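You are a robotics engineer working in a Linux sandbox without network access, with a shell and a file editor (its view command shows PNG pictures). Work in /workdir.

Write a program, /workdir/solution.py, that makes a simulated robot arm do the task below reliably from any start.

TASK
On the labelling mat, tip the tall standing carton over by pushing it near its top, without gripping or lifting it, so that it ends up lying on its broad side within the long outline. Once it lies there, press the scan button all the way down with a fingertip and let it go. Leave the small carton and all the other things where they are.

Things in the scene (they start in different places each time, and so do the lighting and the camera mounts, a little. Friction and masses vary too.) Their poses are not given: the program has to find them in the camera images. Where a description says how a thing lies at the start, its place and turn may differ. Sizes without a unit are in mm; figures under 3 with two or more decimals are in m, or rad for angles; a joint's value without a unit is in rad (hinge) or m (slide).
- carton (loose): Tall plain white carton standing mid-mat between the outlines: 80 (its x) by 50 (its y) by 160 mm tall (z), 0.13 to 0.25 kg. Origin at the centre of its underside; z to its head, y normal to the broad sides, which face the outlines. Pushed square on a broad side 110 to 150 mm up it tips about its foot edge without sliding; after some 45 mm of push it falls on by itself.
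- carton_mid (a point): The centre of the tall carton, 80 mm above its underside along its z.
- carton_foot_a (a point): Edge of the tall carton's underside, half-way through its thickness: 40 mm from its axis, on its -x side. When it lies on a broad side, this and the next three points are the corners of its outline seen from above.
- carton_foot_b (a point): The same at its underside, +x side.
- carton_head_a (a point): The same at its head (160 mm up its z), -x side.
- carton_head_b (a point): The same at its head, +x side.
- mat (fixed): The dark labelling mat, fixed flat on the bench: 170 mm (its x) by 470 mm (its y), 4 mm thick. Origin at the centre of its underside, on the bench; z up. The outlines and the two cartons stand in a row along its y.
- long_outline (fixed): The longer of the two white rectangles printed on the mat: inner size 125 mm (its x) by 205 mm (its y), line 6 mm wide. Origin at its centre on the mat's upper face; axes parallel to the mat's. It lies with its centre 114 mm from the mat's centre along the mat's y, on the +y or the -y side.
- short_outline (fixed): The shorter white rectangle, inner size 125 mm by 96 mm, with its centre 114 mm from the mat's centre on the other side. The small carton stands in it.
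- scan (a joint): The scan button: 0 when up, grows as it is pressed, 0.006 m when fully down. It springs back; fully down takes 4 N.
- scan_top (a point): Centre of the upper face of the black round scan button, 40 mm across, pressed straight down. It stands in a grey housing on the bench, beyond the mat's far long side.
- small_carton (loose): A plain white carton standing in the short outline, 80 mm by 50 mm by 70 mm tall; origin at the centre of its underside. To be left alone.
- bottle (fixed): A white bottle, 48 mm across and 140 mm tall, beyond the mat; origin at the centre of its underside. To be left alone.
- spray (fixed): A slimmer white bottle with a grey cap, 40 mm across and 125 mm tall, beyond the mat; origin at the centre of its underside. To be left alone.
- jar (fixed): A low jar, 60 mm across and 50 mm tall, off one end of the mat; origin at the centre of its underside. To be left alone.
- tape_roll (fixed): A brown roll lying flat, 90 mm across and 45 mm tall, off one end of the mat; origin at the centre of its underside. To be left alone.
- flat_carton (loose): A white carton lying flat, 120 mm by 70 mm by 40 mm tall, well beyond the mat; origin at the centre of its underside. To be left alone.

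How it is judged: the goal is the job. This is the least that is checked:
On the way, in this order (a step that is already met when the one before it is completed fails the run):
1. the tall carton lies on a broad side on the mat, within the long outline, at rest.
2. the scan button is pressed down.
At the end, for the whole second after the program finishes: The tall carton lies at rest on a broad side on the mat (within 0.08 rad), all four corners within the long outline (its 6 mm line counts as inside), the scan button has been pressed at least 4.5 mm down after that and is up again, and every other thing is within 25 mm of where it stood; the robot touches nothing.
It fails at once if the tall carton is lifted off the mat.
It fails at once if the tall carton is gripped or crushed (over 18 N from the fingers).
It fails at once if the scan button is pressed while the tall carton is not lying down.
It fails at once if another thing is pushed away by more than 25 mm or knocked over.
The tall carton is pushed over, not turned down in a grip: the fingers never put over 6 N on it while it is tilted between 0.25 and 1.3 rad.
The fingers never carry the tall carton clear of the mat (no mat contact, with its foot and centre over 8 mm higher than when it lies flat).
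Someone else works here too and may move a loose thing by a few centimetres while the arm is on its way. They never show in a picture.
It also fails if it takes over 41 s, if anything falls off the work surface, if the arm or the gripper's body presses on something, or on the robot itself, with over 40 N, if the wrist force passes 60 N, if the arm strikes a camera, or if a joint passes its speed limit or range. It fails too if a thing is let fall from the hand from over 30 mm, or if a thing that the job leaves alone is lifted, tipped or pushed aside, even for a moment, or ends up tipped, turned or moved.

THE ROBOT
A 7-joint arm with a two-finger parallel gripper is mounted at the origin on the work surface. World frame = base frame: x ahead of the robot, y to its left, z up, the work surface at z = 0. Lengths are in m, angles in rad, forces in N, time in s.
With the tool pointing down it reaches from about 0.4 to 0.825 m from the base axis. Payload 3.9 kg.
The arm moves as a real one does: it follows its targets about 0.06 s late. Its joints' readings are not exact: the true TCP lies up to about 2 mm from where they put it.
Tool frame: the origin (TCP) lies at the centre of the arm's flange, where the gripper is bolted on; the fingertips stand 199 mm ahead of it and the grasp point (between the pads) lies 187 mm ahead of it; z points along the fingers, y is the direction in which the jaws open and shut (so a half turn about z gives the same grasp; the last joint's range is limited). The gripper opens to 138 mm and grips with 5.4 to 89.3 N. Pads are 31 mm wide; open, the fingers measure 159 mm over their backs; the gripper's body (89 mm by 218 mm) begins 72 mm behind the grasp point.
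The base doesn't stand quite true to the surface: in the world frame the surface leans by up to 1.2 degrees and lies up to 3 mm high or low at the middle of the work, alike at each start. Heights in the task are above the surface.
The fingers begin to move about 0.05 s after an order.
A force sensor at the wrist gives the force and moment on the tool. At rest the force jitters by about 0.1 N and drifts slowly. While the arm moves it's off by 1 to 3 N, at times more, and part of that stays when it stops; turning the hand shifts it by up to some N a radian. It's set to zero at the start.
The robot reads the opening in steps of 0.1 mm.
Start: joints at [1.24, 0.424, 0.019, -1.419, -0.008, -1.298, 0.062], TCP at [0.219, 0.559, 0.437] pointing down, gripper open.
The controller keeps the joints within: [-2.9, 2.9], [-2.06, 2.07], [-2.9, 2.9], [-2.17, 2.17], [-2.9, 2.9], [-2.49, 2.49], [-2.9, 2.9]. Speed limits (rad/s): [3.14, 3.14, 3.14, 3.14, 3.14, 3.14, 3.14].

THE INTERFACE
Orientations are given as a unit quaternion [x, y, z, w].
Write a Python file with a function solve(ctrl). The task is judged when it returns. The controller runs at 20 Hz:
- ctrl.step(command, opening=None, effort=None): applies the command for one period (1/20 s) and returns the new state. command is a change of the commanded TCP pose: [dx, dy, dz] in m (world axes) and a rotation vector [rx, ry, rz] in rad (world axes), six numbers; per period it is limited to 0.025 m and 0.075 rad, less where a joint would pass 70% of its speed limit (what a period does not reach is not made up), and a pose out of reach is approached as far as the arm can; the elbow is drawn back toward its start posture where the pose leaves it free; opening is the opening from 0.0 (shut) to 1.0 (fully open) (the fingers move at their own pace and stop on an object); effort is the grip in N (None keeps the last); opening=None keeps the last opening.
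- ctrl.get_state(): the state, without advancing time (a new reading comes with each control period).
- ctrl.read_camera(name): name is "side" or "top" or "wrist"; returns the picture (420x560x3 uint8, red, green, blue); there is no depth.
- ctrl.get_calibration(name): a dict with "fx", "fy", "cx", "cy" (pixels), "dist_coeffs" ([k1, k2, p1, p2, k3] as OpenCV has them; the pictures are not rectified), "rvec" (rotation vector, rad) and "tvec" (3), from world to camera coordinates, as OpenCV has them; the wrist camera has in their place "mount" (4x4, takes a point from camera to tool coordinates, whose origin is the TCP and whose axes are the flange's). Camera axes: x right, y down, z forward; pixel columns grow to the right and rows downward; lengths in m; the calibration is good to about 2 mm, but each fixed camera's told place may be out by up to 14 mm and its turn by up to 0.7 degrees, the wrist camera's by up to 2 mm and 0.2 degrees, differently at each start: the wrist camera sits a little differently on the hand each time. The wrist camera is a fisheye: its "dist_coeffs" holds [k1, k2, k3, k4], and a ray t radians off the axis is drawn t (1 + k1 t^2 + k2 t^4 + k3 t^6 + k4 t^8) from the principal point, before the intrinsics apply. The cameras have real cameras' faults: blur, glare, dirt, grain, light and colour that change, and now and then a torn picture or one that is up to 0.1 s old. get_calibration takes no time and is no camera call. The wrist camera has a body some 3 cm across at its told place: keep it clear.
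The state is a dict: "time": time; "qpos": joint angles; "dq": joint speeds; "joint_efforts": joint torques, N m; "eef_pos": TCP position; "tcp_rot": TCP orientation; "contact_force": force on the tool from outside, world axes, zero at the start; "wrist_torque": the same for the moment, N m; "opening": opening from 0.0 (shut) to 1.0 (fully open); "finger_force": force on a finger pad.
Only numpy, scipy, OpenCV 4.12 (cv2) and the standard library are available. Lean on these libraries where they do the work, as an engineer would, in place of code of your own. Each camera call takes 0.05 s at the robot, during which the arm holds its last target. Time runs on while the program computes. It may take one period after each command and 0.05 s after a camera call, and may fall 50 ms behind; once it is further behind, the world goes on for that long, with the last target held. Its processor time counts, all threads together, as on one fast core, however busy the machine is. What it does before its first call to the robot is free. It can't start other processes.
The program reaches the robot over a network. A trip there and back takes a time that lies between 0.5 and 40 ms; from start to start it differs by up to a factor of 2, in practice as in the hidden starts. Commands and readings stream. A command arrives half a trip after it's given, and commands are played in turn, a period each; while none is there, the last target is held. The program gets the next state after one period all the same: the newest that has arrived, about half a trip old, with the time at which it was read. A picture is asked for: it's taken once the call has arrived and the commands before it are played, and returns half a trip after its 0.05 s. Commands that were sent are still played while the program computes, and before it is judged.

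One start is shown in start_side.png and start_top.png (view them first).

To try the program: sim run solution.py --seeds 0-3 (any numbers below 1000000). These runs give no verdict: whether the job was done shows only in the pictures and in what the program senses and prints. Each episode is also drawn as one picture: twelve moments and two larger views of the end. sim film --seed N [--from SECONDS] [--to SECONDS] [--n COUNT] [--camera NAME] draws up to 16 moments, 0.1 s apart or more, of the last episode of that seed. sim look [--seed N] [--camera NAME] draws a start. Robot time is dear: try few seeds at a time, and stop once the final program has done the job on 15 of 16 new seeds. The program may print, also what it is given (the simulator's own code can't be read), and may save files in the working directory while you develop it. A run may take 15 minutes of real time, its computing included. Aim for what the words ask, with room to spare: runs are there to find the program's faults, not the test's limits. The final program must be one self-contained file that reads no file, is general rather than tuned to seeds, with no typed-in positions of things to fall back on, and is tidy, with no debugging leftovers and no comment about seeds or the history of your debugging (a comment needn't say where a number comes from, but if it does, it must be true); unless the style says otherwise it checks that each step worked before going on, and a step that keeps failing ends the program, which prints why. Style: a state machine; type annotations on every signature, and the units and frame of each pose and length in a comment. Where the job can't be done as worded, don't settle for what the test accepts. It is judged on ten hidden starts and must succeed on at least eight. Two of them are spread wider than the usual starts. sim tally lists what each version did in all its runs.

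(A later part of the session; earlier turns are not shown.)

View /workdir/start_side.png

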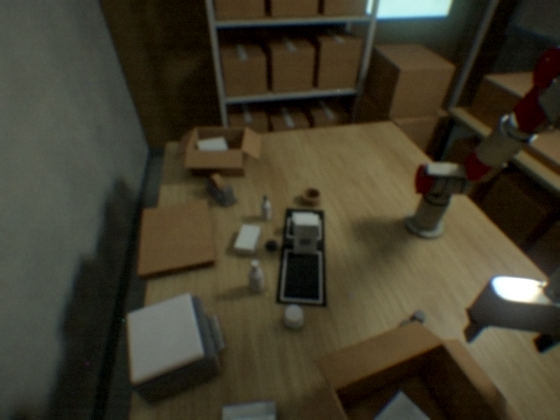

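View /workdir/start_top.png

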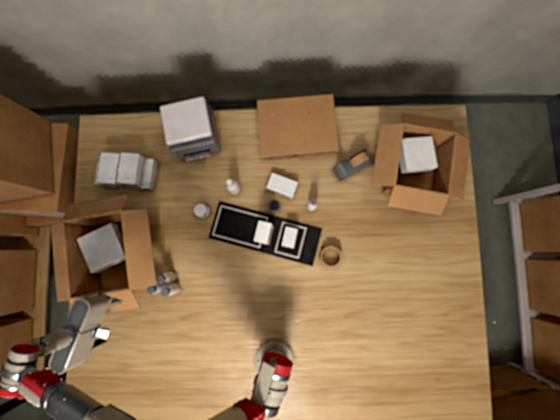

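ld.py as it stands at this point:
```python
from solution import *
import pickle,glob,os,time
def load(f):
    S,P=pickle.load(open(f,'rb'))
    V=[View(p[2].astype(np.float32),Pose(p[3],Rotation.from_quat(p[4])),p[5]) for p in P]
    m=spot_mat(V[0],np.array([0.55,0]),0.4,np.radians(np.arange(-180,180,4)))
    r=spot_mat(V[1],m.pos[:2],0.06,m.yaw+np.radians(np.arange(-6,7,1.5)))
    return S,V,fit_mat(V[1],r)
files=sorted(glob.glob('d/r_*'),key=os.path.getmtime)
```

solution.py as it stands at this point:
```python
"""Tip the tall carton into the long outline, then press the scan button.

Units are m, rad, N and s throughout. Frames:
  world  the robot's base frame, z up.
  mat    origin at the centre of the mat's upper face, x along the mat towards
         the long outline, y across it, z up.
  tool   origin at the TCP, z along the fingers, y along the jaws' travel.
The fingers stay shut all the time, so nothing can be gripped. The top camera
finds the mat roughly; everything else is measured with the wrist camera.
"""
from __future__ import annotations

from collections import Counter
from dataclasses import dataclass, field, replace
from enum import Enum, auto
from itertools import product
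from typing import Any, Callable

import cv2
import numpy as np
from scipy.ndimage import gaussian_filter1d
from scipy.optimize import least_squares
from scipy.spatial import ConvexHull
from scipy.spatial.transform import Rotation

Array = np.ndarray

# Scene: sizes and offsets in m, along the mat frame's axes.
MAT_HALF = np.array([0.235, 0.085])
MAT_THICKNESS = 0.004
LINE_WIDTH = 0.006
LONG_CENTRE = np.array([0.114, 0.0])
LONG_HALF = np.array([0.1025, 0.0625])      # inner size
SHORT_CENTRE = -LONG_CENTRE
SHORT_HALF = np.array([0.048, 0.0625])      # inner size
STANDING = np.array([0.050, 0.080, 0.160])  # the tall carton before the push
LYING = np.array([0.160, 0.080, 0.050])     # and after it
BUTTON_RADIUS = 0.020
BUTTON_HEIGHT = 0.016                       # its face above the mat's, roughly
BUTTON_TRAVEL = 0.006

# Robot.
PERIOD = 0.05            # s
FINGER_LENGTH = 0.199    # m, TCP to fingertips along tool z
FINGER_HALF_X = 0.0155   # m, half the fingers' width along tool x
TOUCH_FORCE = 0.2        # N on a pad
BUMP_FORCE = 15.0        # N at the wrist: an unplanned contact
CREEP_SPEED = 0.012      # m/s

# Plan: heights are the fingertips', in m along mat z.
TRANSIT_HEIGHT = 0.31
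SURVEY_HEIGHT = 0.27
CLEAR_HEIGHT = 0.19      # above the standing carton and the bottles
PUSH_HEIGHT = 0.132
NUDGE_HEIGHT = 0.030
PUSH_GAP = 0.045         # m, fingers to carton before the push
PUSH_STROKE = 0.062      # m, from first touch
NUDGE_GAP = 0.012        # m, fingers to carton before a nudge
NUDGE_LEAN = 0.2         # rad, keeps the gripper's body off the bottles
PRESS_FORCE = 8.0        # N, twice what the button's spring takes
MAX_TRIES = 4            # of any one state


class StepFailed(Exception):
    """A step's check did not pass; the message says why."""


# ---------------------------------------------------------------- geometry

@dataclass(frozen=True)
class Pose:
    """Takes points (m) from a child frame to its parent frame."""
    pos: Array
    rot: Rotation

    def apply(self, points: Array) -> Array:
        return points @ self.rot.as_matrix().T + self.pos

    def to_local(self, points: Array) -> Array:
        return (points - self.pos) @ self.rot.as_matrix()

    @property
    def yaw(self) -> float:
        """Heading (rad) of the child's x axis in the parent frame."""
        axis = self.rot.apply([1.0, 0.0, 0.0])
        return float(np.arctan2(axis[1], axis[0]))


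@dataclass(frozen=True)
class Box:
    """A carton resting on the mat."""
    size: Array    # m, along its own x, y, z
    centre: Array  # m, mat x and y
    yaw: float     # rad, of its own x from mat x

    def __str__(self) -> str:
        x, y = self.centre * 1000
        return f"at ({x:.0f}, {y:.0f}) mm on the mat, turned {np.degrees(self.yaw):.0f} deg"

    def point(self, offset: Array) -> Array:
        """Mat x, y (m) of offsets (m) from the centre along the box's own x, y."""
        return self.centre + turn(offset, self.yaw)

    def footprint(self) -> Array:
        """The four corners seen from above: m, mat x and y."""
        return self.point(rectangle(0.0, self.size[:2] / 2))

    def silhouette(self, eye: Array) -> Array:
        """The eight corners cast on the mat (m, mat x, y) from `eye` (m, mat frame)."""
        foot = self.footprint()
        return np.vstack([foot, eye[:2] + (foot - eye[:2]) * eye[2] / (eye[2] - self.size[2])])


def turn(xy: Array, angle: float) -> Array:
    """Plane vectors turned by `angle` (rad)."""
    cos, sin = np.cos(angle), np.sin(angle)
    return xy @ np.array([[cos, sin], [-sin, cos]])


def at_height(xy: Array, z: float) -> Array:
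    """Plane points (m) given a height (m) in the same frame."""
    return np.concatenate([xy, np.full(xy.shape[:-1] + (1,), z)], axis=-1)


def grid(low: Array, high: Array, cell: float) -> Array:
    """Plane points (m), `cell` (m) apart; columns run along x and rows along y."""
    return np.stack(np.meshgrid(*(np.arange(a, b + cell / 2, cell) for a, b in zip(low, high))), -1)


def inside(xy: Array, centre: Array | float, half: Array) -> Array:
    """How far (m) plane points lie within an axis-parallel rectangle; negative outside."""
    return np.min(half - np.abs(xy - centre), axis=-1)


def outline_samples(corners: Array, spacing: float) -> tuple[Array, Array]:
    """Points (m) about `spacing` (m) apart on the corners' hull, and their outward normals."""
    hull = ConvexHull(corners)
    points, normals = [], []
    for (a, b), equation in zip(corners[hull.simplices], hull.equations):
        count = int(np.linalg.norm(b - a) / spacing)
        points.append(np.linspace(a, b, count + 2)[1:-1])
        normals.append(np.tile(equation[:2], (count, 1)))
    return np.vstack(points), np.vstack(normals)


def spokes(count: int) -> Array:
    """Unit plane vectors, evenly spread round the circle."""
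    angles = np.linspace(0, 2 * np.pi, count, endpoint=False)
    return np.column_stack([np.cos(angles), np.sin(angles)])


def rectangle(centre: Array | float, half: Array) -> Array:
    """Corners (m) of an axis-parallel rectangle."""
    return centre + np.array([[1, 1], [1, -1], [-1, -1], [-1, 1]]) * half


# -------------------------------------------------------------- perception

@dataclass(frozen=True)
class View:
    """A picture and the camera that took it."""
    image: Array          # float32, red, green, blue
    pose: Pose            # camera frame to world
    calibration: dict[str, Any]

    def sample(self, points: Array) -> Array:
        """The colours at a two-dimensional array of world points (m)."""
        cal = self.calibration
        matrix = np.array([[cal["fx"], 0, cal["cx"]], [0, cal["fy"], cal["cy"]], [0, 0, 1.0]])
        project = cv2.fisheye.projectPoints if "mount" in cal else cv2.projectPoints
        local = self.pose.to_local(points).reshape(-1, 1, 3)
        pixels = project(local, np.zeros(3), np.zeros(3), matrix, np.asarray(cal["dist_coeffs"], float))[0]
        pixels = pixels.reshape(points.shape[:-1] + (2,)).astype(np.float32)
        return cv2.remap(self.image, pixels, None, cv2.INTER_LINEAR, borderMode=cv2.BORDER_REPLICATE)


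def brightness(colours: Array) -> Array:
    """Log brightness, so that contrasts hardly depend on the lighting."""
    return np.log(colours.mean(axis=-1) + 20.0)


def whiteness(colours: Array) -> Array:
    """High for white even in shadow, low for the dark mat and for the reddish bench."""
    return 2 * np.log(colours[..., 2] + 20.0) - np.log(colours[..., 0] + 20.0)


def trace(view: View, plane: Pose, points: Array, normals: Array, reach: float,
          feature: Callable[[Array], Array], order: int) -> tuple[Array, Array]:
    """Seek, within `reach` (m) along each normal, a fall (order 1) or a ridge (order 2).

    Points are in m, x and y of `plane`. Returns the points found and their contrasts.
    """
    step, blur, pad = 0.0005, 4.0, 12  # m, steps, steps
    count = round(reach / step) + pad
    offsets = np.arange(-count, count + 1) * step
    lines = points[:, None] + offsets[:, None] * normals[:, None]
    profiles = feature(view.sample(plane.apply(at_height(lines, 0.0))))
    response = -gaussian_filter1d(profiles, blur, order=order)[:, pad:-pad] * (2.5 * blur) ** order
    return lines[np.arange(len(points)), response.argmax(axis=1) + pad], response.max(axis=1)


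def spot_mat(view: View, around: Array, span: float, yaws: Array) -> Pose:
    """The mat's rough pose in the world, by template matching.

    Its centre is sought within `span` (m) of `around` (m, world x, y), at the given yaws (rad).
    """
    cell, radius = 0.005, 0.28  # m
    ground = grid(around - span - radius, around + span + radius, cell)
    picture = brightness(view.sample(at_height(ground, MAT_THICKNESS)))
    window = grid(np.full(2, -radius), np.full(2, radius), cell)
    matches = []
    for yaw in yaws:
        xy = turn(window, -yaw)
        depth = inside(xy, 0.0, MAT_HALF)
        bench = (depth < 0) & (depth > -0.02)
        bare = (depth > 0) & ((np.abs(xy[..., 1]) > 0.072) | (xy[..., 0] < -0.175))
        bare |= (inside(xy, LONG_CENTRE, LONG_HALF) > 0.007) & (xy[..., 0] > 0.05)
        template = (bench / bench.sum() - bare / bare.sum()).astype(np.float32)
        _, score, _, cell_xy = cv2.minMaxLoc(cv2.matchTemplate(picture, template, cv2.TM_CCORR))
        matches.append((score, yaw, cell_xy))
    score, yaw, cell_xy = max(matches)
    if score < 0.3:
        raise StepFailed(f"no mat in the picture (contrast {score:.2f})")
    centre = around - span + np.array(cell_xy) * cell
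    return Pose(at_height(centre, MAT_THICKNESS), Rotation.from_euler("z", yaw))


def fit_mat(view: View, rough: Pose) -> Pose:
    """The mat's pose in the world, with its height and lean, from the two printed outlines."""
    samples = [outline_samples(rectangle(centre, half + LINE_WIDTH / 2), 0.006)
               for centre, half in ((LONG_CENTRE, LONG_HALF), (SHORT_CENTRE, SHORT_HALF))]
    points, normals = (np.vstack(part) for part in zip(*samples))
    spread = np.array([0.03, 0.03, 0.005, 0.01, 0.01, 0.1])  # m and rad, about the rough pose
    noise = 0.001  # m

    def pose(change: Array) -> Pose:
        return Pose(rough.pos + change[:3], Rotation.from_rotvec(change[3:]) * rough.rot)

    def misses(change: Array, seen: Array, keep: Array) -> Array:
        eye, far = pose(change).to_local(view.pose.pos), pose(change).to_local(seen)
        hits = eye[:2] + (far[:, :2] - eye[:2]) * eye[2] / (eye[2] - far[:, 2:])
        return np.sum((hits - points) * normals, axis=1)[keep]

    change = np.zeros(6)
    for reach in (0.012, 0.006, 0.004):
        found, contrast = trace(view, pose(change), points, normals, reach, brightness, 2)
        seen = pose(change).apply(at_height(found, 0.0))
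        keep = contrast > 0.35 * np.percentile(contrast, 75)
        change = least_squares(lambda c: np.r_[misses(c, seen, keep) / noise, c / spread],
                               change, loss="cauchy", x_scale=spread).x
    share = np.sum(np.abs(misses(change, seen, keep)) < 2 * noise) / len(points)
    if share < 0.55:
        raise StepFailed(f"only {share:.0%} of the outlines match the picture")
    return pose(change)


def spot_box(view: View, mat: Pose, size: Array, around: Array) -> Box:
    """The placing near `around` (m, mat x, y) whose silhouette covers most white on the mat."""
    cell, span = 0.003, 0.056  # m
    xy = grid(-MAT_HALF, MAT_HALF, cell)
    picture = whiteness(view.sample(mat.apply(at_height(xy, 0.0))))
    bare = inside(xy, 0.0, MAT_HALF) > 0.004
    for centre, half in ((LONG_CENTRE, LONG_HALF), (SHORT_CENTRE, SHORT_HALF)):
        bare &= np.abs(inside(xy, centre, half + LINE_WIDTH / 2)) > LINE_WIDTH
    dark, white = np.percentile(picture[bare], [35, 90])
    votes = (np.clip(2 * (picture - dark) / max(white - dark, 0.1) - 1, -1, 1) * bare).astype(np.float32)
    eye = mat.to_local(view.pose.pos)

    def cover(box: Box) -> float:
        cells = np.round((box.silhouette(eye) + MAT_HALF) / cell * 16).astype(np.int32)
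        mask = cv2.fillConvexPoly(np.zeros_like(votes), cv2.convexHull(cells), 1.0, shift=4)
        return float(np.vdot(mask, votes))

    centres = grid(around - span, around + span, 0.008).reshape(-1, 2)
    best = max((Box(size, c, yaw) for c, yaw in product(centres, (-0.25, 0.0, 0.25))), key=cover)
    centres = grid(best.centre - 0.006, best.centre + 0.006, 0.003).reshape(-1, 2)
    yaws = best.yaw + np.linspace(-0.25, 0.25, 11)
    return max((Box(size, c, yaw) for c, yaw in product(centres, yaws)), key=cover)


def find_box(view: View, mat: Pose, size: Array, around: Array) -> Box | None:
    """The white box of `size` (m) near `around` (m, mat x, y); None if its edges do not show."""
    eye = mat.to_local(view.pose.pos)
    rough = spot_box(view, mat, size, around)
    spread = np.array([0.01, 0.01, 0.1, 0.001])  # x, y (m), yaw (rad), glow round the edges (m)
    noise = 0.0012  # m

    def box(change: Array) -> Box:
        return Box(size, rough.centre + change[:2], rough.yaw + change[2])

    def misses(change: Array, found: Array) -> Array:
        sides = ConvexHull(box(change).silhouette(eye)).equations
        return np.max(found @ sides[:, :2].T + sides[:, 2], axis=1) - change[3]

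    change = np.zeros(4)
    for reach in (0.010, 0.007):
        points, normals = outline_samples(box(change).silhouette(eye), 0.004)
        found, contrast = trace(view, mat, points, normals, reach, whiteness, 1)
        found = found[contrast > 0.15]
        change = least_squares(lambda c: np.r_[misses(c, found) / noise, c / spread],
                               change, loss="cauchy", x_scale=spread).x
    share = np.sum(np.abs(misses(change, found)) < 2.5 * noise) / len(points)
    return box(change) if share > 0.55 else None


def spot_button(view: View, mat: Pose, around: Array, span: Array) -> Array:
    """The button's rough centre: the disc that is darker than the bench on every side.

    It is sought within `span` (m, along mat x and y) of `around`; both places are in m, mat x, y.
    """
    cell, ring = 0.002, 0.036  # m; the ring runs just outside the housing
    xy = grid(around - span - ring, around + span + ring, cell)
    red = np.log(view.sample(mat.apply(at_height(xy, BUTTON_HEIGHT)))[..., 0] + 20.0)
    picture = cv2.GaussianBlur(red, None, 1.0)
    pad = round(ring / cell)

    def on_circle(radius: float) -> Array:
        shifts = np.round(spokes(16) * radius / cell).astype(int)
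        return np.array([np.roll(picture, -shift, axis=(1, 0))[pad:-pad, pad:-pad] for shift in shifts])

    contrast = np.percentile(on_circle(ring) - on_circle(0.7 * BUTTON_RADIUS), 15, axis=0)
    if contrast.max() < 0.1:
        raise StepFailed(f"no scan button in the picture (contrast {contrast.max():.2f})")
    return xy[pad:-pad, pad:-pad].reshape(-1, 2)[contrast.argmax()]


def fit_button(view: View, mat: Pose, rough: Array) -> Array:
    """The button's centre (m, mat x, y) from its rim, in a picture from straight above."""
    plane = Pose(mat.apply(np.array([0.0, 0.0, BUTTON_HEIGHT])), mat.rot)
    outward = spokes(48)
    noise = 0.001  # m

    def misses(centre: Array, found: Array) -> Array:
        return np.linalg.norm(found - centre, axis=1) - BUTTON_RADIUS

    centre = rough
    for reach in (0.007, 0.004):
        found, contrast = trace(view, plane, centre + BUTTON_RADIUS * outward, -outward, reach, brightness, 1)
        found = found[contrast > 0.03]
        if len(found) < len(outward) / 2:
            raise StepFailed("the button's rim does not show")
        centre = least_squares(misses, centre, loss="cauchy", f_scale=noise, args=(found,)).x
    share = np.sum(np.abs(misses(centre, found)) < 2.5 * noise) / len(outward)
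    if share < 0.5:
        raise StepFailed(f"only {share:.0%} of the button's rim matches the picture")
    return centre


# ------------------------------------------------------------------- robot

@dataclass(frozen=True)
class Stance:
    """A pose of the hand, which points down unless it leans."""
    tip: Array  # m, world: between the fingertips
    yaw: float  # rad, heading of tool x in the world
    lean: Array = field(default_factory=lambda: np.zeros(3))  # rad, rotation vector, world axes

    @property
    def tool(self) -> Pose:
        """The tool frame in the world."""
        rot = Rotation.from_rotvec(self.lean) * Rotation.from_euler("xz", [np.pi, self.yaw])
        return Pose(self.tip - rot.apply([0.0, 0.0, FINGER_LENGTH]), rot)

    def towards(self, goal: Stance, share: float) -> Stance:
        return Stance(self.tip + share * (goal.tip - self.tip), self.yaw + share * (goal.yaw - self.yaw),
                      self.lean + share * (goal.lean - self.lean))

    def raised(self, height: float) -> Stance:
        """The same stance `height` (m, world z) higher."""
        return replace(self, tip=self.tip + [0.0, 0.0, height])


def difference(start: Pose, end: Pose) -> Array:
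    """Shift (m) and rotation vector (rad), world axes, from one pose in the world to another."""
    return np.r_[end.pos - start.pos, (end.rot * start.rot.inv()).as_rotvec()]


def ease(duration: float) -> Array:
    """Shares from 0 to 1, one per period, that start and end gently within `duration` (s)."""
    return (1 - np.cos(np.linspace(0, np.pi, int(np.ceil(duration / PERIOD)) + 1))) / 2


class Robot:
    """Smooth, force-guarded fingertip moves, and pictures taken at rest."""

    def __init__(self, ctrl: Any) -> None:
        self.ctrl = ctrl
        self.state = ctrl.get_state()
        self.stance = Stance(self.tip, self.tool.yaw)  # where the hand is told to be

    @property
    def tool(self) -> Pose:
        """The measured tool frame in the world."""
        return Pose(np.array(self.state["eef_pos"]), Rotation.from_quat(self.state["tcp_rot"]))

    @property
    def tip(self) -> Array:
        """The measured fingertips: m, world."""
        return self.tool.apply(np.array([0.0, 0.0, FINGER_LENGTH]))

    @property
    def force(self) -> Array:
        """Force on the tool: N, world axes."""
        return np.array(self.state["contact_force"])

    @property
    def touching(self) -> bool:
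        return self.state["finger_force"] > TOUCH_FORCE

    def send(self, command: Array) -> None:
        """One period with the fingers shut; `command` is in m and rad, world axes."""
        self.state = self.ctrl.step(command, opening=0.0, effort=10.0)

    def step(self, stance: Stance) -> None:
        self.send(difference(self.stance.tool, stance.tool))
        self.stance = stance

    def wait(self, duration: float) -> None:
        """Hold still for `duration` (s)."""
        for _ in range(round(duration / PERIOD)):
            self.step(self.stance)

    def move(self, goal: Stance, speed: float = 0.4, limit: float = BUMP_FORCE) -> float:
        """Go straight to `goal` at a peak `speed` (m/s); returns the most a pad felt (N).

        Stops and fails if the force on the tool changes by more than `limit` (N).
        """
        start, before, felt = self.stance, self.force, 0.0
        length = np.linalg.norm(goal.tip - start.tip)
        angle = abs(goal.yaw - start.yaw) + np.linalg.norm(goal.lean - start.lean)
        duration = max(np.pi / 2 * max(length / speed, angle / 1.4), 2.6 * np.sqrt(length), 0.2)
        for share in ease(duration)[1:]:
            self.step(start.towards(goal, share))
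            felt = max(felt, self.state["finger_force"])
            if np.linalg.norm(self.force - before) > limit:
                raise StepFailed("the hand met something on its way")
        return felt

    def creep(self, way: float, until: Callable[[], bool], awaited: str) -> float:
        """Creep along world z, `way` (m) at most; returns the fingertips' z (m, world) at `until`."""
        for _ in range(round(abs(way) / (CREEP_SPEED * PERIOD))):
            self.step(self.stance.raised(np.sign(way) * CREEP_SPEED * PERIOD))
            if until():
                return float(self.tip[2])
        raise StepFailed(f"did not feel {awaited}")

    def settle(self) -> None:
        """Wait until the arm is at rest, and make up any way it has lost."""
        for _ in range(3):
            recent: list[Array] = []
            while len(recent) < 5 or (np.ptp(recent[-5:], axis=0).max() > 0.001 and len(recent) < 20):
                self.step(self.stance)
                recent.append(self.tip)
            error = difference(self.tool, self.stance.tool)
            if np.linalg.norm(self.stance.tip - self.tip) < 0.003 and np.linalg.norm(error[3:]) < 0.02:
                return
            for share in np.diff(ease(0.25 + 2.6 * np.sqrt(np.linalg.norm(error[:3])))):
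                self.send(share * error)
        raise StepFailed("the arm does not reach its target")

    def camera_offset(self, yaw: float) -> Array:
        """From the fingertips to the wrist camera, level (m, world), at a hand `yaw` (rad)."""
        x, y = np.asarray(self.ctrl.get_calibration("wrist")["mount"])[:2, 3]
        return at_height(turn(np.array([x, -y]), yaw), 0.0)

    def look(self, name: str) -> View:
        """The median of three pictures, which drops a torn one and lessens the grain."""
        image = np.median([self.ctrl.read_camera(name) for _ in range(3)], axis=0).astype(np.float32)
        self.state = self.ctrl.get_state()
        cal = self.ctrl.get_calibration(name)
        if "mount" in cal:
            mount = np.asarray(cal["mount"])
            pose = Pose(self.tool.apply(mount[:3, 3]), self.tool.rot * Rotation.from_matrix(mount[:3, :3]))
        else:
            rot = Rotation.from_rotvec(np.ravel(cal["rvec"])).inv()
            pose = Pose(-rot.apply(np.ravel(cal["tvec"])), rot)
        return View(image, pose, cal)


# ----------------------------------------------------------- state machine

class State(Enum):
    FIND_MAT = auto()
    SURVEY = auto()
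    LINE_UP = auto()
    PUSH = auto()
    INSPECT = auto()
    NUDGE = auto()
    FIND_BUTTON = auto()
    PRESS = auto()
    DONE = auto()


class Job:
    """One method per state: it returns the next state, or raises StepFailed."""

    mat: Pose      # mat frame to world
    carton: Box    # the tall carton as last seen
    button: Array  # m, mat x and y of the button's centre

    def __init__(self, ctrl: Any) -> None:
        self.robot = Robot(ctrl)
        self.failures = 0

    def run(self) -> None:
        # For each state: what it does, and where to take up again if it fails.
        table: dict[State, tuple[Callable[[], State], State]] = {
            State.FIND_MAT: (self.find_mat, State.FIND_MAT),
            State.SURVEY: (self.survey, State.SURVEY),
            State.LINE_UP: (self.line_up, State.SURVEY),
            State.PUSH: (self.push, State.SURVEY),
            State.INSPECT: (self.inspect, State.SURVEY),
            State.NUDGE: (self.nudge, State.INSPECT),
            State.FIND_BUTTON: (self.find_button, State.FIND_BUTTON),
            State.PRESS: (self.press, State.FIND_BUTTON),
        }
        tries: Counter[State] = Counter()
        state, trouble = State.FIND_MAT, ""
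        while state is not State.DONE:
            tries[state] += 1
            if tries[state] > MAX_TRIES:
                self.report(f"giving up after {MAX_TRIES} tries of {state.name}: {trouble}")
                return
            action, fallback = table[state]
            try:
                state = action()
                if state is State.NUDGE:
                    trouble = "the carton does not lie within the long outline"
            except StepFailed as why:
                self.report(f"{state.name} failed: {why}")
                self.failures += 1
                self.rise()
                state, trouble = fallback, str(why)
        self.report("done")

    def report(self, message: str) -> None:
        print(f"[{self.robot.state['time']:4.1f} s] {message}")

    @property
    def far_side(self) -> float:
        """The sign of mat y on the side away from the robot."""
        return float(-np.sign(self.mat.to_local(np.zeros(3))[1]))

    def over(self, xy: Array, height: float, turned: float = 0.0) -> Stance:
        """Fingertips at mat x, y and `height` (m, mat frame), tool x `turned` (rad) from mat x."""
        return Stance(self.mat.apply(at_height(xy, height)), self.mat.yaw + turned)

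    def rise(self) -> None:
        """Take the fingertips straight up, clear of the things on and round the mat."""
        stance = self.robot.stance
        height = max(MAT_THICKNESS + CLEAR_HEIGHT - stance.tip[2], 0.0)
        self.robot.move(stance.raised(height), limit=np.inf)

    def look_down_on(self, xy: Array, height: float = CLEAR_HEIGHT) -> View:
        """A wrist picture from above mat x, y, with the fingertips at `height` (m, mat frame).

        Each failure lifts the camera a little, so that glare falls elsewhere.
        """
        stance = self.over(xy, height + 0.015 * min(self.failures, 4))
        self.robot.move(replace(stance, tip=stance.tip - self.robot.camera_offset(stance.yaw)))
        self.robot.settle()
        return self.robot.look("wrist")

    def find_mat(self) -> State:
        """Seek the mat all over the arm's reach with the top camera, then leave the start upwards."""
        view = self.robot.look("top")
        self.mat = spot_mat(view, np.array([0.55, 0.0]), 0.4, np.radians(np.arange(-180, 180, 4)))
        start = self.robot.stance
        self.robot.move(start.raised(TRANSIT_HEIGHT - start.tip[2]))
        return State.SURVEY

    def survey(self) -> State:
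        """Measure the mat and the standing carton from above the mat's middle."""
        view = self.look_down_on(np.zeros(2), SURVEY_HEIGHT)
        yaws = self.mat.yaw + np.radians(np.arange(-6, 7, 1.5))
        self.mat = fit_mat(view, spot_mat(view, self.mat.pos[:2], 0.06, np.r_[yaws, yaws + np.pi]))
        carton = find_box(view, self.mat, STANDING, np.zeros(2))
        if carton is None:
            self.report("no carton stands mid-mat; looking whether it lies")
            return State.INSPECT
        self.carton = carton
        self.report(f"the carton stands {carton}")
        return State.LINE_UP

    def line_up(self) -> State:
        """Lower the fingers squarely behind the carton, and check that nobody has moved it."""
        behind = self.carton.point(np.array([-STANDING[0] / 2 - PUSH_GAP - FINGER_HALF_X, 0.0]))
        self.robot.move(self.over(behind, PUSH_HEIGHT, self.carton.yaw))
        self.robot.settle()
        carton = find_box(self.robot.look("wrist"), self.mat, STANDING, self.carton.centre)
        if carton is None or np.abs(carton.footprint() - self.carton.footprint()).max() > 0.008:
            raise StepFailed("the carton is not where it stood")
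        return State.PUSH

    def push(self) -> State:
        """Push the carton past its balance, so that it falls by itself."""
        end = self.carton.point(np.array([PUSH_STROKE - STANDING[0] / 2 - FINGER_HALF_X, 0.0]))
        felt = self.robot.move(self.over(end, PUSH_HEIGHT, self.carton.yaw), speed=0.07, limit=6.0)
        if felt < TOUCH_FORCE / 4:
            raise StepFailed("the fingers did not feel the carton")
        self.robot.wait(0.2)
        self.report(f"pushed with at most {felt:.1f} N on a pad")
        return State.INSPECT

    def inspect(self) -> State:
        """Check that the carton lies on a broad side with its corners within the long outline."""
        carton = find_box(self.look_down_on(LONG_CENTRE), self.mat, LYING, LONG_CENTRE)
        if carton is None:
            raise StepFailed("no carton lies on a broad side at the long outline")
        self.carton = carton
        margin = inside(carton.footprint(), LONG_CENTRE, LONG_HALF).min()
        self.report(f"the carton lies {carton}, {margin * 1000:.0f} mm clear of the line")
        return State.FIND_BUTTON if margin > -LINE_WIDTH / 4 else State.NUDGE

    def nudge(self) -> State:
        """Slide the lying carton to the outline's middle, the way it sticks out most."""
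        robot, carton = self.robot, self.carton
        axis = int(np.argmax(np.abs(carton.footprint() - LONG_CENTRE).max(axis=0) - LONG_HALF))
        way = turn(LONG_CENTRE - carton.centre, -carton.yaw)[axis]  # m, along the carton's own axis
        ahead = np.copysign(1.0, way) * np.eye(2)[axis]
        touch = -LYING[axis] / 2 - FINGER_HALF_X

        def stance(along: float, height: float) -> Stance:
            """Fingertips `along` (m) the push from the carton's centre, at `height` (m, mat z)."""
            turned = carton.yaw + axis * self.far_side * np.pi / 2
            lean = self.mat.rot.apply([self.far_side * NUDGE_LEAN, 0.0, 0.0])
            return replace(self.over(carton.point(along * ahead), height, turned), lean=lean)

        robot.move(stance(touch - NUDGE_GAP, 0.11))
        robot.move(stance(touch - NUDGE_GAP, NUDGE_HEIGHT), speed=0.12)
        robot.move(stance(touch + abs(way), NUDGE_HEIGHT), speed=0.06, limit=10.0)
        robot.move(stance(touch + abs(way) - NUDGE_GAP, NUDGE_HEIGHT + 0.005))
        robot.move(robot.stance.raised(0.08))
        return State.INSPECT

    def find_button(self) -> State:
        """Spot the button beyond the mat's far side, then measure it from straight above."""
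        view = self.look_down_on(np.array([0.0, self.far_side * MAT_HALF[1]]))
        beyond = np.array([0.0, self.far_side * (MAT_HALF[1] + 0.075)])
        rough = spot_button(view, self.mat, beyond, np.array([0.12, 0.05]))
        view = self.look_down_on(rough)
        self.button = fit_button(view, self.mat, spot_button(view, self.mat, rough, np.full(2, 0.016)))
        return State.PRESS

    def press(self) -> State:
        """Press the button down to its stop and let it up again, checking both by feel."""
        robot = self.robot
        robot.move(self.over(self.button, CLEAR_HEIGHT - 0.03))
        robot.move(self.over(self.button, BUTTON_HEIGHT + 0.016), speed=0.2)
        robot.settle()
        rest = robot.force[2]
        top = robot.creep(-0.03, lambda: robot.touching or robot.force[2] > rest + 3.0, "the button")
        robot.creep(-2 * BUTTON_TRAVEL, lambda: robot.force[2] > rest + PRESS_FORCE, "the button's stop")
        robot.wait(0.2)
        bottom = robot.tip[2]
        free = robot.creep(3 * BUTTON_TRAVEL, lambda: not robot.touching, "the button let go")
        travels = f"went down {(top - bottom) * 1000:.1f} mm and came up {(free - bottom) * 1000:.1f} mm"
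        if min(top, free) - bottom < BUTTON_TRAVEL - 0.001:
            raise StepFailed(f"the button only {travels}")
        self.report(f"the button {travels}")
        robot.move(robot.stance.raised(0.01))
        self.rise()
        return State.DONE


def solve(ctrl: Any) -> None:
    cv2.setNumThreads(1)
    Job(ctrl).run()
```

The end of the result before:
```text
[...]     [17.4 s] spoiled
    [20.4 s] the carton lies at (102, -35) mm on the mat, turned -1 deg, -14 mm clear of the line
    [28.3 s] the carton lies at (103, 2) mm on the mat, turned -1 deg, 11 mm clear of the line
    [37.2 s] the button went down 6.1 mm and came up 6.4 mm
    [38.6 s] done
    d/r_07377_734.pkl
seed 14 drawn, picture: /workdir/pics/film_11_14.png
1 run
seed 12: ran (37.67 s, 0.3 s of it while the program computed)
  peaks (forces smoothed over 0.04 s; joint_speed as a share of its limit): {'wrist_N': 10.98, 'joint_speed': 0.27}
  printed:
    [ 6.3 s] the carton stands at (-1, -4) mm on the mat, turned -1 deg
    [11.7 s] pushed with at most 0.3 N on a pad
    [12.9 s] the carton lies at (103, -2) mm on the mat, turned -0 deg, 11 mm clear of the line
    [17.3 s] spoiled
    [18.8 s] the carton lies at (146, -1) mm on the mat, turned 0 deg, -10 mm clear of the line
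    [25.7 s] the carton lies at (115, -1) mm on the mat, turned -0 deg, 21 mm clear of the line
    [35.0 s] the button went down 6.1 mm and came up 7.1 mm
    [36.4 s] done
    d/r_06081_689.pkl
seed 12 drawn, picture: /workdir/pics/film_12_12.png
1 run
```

```bash
cd /workdir; sim film --seed 14 --from 14 --to 28 --n 16 --camera side; sim film --seed 12 --from 9.6 --to 11.8 --n 12 --camera side; cat > t5.py <<'E'
from ld import *
np.set_printoptions(precision=1,suppress=True,linewidth=170)
for f in files[-2:]:
    S,V,m=load(f); print(f)
    for c,s in S[::3]:
        tip=m.to_local(Pose(s['eef_pos'],Rotation.from_quat(s['tcp_rot'])).apply(np.array([0,0,.199])))
        if tip[2]<0.1 and s['time']<29: print(round(s['time'],1),tip*1e3,s['contact_force'],round(s['finger_force'],1))
E
python3 t5.py
```

```text
picture: /workdir/pics/part_0_14.png
picture: /workdir/pics/part_1_12.png
d/r_07377_734.pkl
14.7 [102.7  59.1  88. ] [-0.4 -0.6  0.2] 0.0
14.8 [102.7  58.8  70.3] [-0.7  0.5 -0.6] 0.0
14.9 [102.1  58.5  52.8] [-0.8  0.2  0.3] 0.0
15.1 [102.1  58.6  38.7] [ 0.4 -0.1  0. ] 0.0
15.2 [102.   58.8  31. ] [-0.3  0.5 -0.2] 0.0
15.4 [102.3  59.2  30.2] [0.1 0.  0.2] 0.0
15.6 [103.6  60.2  28.7] [-1.  -0.4 -0.1] 0.0
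15.7 [102.1  52.9  29.4] [-0.3  0.3 -0. ] 0.0
15.8 [100.   45.2  30.1] [-2.4 -1.  -0.2] 0.6
16.0 [100.5  34.8  29.9] [-1.3  0.2 -0.7] 0.4
16.1 [101.2  26.5  29.8] [-1.2 -0.2  0.2] 0.6
16.3 [101.4  21.4  29.8] [-1.1 -0.1  0.1] 0.6
16.4 [101.6  20.1  29.8] [-0.9 -0.7 -0.1] 0.4
16.6 [102.3  21.4  31.6] [ 1.4  1.4 -0.3] 0.0
16.8 [103.2  28.7  34.4] [-0.4  0.1 -0.5] 0.0
16.9 [103.3  35.2  43.7] [-1.4 -0.4 -0.4] 0.0
17.1 [100.9  36.6  65.7] [-1.  -1.1  0.2] 0.0
17.2 [103.1  35.6  90. ] [-0.1 -0.   0.6] 0.0
22.8 [ 100.5 -102.5   97. ] [ 0.6  0.2 -0. ] 0.0
22.9 [  99.7 -102.    80.7] [-0.2  0.6 -0. ] 0.0
23.1 [  99.9 -102.    62.6] [-0.1  1.2 -0.1] 0.0
23.2 [ 100.1 -101.9   46.1] [-0.6  0.  -0.4] 0.0
23.4 [ 100.1 -101.9   34.4] [-0.2 -0.4 -0.2] 0.0
23.6 [ 100.6 -102.2   29.6] [ 0.2  0.2 -0.4] 0.0
23.7 [ 100.5 -100.5   27.8] [0.3 0.2 0. ] 0.0
23.9 [100.7 -95.2  26.4] [-0.1  0.4  0.1] 0.0
24.0 [100.5 -89.6  28.3] [ 1.1  0.5 -0.4] 0.4
24.1 [100.8 -81.   29.3] [ 0.5  0.6 -0.9] 0.4
24.3 [100.9 -72.2  29.8] [ 0.5  0.1 -0.1] 0.4
24.4 [100.9 -64.2  29.9] [ 0.5  0.4 -0.2] 0.4
24.6 [101.1 -58.3  29.9] [ 0.6  0.4 -0.2] 0.4
24.8 [101.5 -55.4  29.8] [ 0.6  0.5 -0.4] 0.4
24.9 [101.8 -54.9  29.8] [ 1.  -0.6 -0.5] 0.4
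25.1 [102.  -63.8  35.2] [1.8 0.2 0.9] 0.0
25.2 [103.  -65.8  37. ] [-0.3  0.4 -0.8] 0.0
25.4 [100.9 -64.3  49.1] [ 0.3 -0.4 -1.5] 0.0
25.5 [100.4 -65.   73.4] [-0.3 -0.5 -1.2] 0.0
25.6 [101.9 -65.7  97.1] [-0.8  0.3  0.8] 0.0
d/r_06081_689.pkl
14.2 [-5.4 -0.6 90. ] [0.5 0.2 0.4] 0.0
14.3 [-5.2 -1.  71.9] [-0.1 -0.3  0.1] 0.0
14.5 [-5.1 -1.1 54.5] [-0.1  0.7  0.2] 0.0
14.6 [-5.1 -1.2 40.8] [ 0.1  0.8 -0.1] 0.0
14.8 [-5.2 -1.4 33.6] [ 0.1  0.4 -0.2] 0.0
14.9 [-5.1 -1.1 32.9] [0.4 0.1 0.6] 0.0
15.1 [-3.2 -2.  31.9] [0.1 0.6 0.2] 0.0
15.2 [ 2.8 -2.5 30.2] [-0.   0.5  0.1] 0.0
15.4 [ 9.9 -2.3 30.2] [ 0.7  1.7 -0.8] 0.4
15.5 [18.4 -1.9 31.6] [ 0.4  1.1 -0.6] 0.4
15.7 [27.2 -1.6 32.4] [ 0.1  1.1 -0.5] 0.4
15.8 [35.5 -1.4 32.8] [-0.3  0.8 -0.7] 0.4
16.0 [42.4 -1.3 33. ] [ 0.3  1.3 -0.5] 0.4
16.1 [47.9 -1.3 33. ] [ 0.2  0.7 -0.5] 0.4
16.3 [50.2 -1.3 33. ] [ 0.3  0.9 -0.5] 0.4
16.4 [50.3 -1.6 33.2] [0.6 0.  0.3] 0.0
16.6 [47.4 -3.2 35. ] [0.1 0.3 0.3] 0.0
16.7 [39.9 -3.4 39. ] [-0.   0.1 -1.1] 0.0
16.9 [35.4 -3.5 54.8] [0.3 0.7 0.1] 0.0
17.0 [36.5 -2.9 79. ] [ 0.5 -0.8  0.3] 0.0
20.5 [250.9  -0.2  83.9] [0.3 0.3 0.7] 0.0
20.7 [251.9  -0.5  65.8] [-0.2 -0.1  0.4] 0.0
20.8 [252.6  -0.6  49.3] [-0.1  0.2 -0.1] 0.0
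21.0 [253.1  -0.6  37.5] [0.3 0.5 0. ] 0.0
21.1 [253.3  -0.6  32.8] [-0.3  0.3 -0.2] 0.0
21.3 [253.1  -0.4  32.8] [-0.2 -0.1  0.2] 0.0
21.4 [250.7  -0.2  32.8] [-0.1  0.3  0.4] 0.0
21.6 [240.7  -0.6  32.7] [-0.6 -0.3 -0.7] 2.2
21.7 [232.7  -0.7  32.8] [-0.5 -0.8 -0.8] 0.4
21.9 [223.7  -0.9  32.7] [-0.1 -0.4 -0.4] 0.5
22.0 [216.3  -1.1  32.7] [-0.1 -1.   0.2] 0.6
22.2 [211.4  -1.4  32.6] [-0.6 -1.2  0.9] 0.8
22.3 [209.6  -1.5  32.6] [-0.8 -1.5  1.2] 1.0
22.5 [210.3  -2.3  32.4] [0.1 0.1 0.3] 0.0
22.6 [223.2  -4.1  33.9] [ 0.2  0.4 -0.1] 0.0
22.8 [223.4  -3.7  40.9] [ 0.6  1.1 -0.8] 0.0
22.9 [214.2  -1.6  61.1] [1.3 2.  0.4] 0.0
23.1 [215.7  -1.4  86.3] [-0.7  0.   1.2] 0.0
```

View /workdir/pics/part_0_14.png

View /workdir/pics/part_1_12.png

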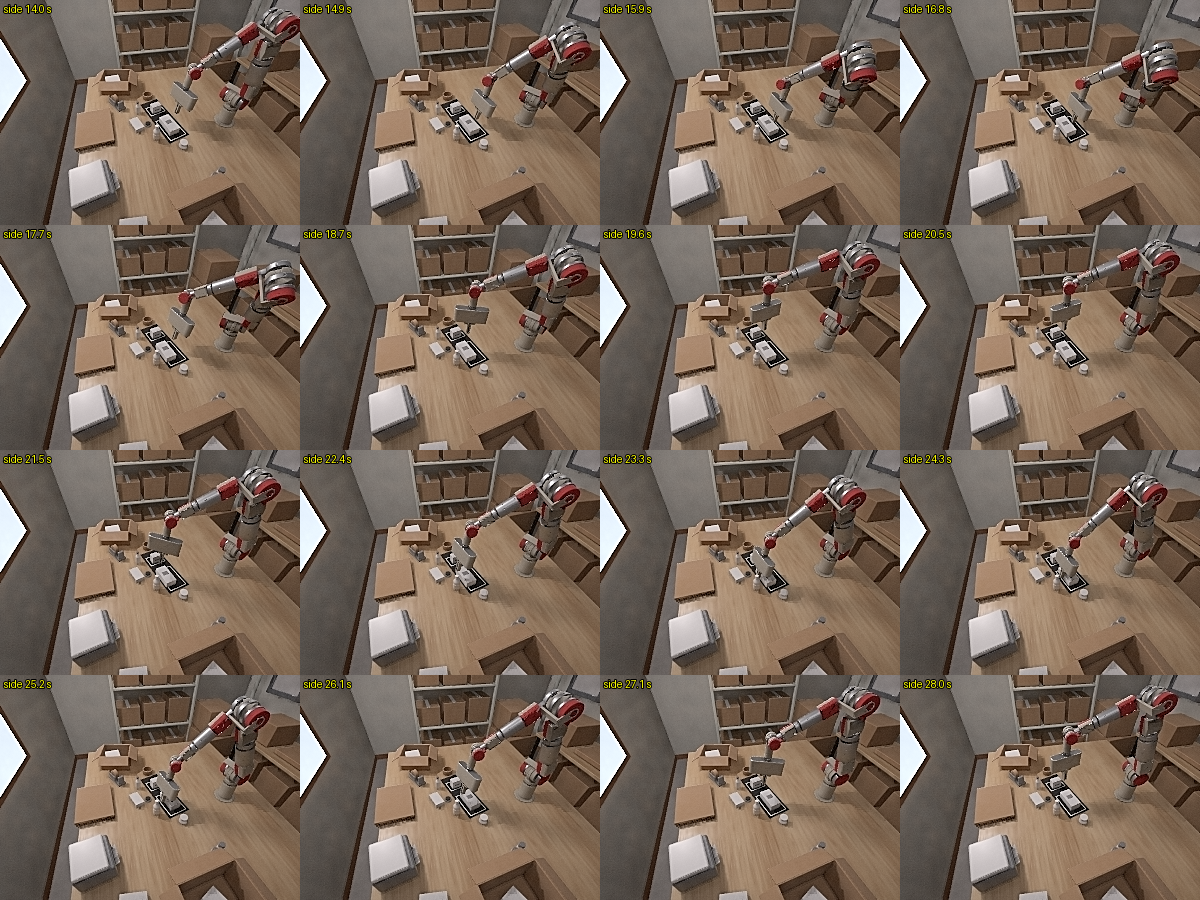

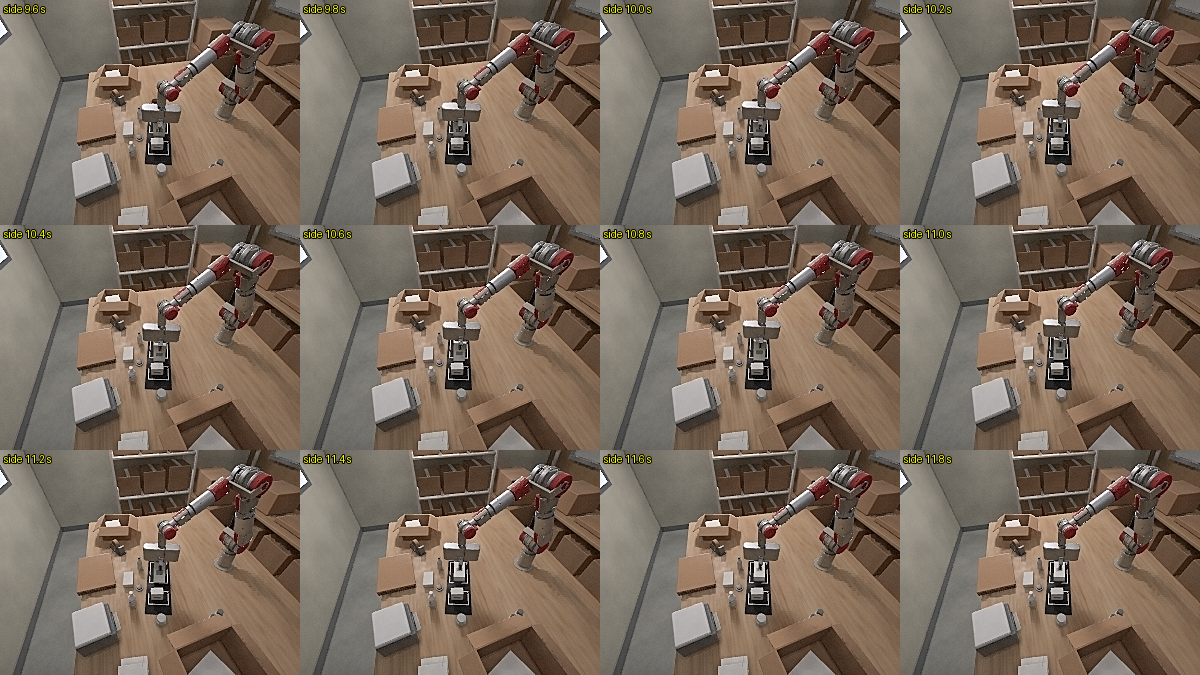

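```bash
cd /workdir; cat > ed.py <<'E'
s=open('solution.py').read()
def rep(a,b):
    global s
    assert s.count(a)==1,a
    s=s.replace(a,b)
rep('''        self.mat = fit_mat(view, spot_mat(view, self.mat.pos[:2], 0.06, np.r_[yaws, yaws + np.pi]))
''','''        rough = spot_mat(view, self.mat.pos[:2], 0.06, np.r_[yaws, yaws + np.pi])
        if np.cos(rough.yaw - self.mat.yaw) < 0:
            self.mat = rough
            raise StepFailed("the long outline is at the mat's other end")
        self.mat = fit_mat(view, rough)
''')
rep('''        touch = -LYING[axis] / 2 - FINGER_HALF_X
''','''        touch = -LYING[axis] / 2 - FINGER_HALF_X  # m, along the push from the carton's centre
        turned = carton.yaw + axis * self.far_side * np.pi / 2  # rad, tool x from mat x
        # The hand leans over the carton for a push across the mat, else away from the bottles.
        side = -np.sign(way) if axis else self.far_side
        lean = self.mat.rot.apply([side * NUDGE_LEAN, 0.0, 0.0])  # rad, world axes
''')
rep('''            turned = carton.yaw + axis * self.far_side * np.pi / 2
            lean = self.mat.rot.apply([self.far_side * NUDGE_LEAN, 0.0, 0.0])
''','')
rep('''        robot.move(stance(touch - NUDGE_GAP, 0.11))
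        robot.move(stance(touch - NUDGE_GAP, NUDGE_HEIGHT), speed=0.12)
''','''        robot.move(stance(touch - NUDGE_GAP, ASIDE_HEIGHT))
        robot.move(stance(touch - NUDGE_GAP, LYING[2] + 0.005))
        robot.move(stance(touch - NUDGE_GAP, NUDGE_HEIGHT), speed=0.04, limit=LIGHT_FORCE)
''')
rep('speed=0.06, limit=10.0','speed=0.06, limit=LIGHT_FORCE')
rep('speed=0.07, limit=6.0','speed=0.07, limit=LIGHT_FORCE')
rep('''NUDGE_GAP, NUDGE_HEIGHT + 0.005))
        robot.move(robot.stance.raised(0.08))''','''NUDGE_GAP, NUDGE_HEIGHT))
        robot.move(robot.stance.raised(ASIDE_HEIGHT - NUDGE_HEIGHT))''')
rep('NUDGE_HEIGHT = 0.030','ASIDE_HEIGHT = 0.11      # above the lying carton and the small one\nNUDGE_HEIGHT = 0.032')
rep('CREEP_SPEED = 0.012','LIGHT_FORCE = 8.0        # N at the wrist: more than moving the carton takes\nCREEP_SPEED = 0.012')
rep('# Plan: heights are the fingertips\', in m along mat z.\nTRANSIT_HEIGHT = 0.31','# Plan: heights are the fingertips\', in m along mat z.\nTRANSIT_HEIGHT = 0.31    # above the clutter between the start and the mat')
rep('start.raised(TRANSIT_HEIGHT - start.tip[2])','start.raised(MAT_THICKNESS + TRANSIT_HEIGHT - start.tip[2])')
rep('''        view = self.robot.look("top")
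        self.mat = spot_mat(view, np.array([0.55, 0.0]), 0.4, np.radians(np.arange(-180, 180, 4)))
''','''        view = self.robot.look("top")
        self.mat = spot_mat(view, WORKSPACE_CENTRE, WORKSPACE_SPAN, np.radians(np.arange(-180, 180, 4)))
''')
rep('PERIOD = 0.05 ','WORKSPACE_CENTRE = np.array([0.55, 0.0])  # m, world x and y: middle of the area searched\nWORKSPACE_SPAN = 0.4     # m, from there each way\nPERIOD = 0.05 ')
rep('''        beyond = np.array([0.0, self.far_side * (MAT_HALF[1] + 0.075)])
        rough = spot_button(view, self.mat, beyond, np.array([0.12, 0.05]))
''','''        beyond = np.array([0.0, self.far_side * (MAT_HALF[1] + 0.075)])  # m, mat x and y
        rough = spot_button(view, self.mat, beyond, np.array([0.12, 0.05]))
''')
rep('''        rest = robot.force[2]
''','''        rest = robot.force[2]  # N, world z; top, bottom and free are in m, world z
''')
rep('''        behind = self.carton.point(np.array([-STANDING[0] / 2 - PUSH_GAP - FINGER_HALF_X, 0.0]))
''','''        offset = -STANDING[0] / 2 - PUSH_GAP - FINGER_HALF_X  # m, along the carton's own x
        behind = self.carton.point(np.array([offset, 0.0]))
''')
rep('''        end = self.carton.point(np.array([PUSH_STROKE - STANDING[0] / 2 - FINGER_HALF_X, 0.0]))
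''','''        offset = PUSH_STROKE - STANDING[0] / 2 - FINGER_HALF_X  # m, along the carton's own x
        end = self.carton.point(np.array([offset, 0.0]))
''')
rep('max() > 0.008:','max() > MOVED:')
rep('PRESS_FORCE = 8.0','MOVED = 0.008            # m, a corner\'s shift between two looks that calls for a new aim\nPRESS_FORCE = 8.0')
rep('LONG_HALF).min()\n','LONG_HALF).min()  # m, to the inner edge\n')
rep('''        height = max(MAT_THICKNESS + CLEAR_HEIGHT - stance.tip[2], 0.0)
''','''        height = max(MAT_THICKNESS + CLEAR_HEIGHT - stance.tip[2], 0.0)  # m, world z
''')
rep('''        if "mount" in cal:
            mount''','''        if "mount" in cal:  # the pose is from the camera frame to the world
            mount''')
rep('''    eye = mat.to_local(view.pose.pos)

    def cover''','''    eye = mat.to_local(view.pose.pos)  # m, mat frame

    def cover''')
rep('''    eye = mat.to_local(view.pose.pos)
    rough''','''    eye = mat.to_local(view.pose.pos)  # m, mat frame
    rough''')
rep('for reach in (0.012, 0.006, 0.004):','for reach in (0.012, 0.006, 0.004):  # m')
rep('for reach in (0.010, 0.007):','for reach in (0.010, 0.007):  # m')
rep('for reach in (0.007, 0.004):','for reach in (0.007, 0.004):  # m')
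rep('''        depth = inside(xy, 0.0, MAT_HALF)
''','''        # Bench round the mat against mat free of lines and cartons; lengths in m, mat frame.
        depth = inside(xy, 0.0, MAT_HALF)
''')
rep('Units are m, rad, N and s throughout. Frames:','Units are m, rad, N and s throughout, also for bare numbers. Frames:')
open('solution.py','w').write(s)
E
python3 ed.py; cat > hook2.py <<'E'

_survey=Job.survey
def _sv(self):
    nxt=_survey(self)
    if not hasattr(self,'faked'):
        self.faked=True; self.carton=replace(self.carton,centre=self.carton.centre+[0.02,0.025])
    return nxt
Job.survey=_sv
E
cat solution.py hook2.py rec.py > dev_c.py; sim run dev_c.py --seeds 29
(cat solution.py; echo "SPOIL=[0.101,0.033]"; cat hook.py rec.py) > dev_a.py; sim run dev_a.py --seeds 28
python3 - <<'E'
from ld import *
for f in files[-2:]:
    S,V,m=load(f); q=np.array([s['qpos'] for c,s in S]); print(q.min(0).round(2),q.max(0).round(2))
E
```

```text
seed 29: ran (27.28 s, 0.54 s of it while the program computed)
  peaks (forces smoothed over 0.04 s; joint_speed as a share of its limit): {'wrist_N': 11.46, 'joint_speed': 0.22}
  printed:
    [ 6.4 s] the carton stands at (0, 1) mm on the mat, turned 2 deg
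    [ 8.0 s] LINE_UP failed: the carton is not where it stood
    [10.0 s] the carton stands at (-2, 7) mm on the mat, turned 3 deg
    [14.3 s] pushed with at most 0.3 N on a pad
    [15.5 s] the carton lies at (102, 11) mm on the mat, turned 2 deg, 8 mm clear of the line
    [24.6 s] the button went down 6.0 mm and came up 7.1 mm
    [26.0 s] done
    d/r_03287_479.pkl
seed 29 drawn, picture: /workdir/pics/film_13_29.png
1 run
seed 28: ran (11.09 s, 0.24 s of it while the program computed)
  peaks (forces smoothed over 0.04 s; joint_speed as a share of its limit): {'wrist_N': 1.32, 'joint_speed': 0.3}
  printed:
    [ 6.6 s] SURVEY failed: no mat in the picture (contrast 0.22)
    [ 7.6 s] SURVEY failed: no mat in the picture (contrast 0.22)
    [ 8.6 s] SURVEY failed: no mat in the picture (contrast 0.22)
    [ 9.6 s] SURVEY failed: no mat in the picture (contrast 0.22)
    [ 9.8 s] giving up after 4 tries of SURVEY: no mat in the picture (contrast 0.22)
    d/r_04298_171.pkl
seed 28 drawn, picture: /workdir/pics/film_14_28.png
1 run
[-0.14  0.22 -0.48 -1.59 -0.05 -1.47  0.06] [ 1.24  0.81  0.07 -1.15  0.19 -0.99  1.81]
Traceback (most recent call last):
  File "<stdin>", line 3, in <module>
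  File "/workdir/ld.py", line 7, in load
    r=spot_mat(V[1],m.pos[:2],0.06,m.yaw+np.radians(np.arange(-6,7,1.5)))
  File "/workdir/solution.py", line 229, in spot_mat
    raise StepFailed(f"no mat in the picture (contrast {score:.2f})")
solution.StepFailed: no mat in the picture (contrast 0.22)
```

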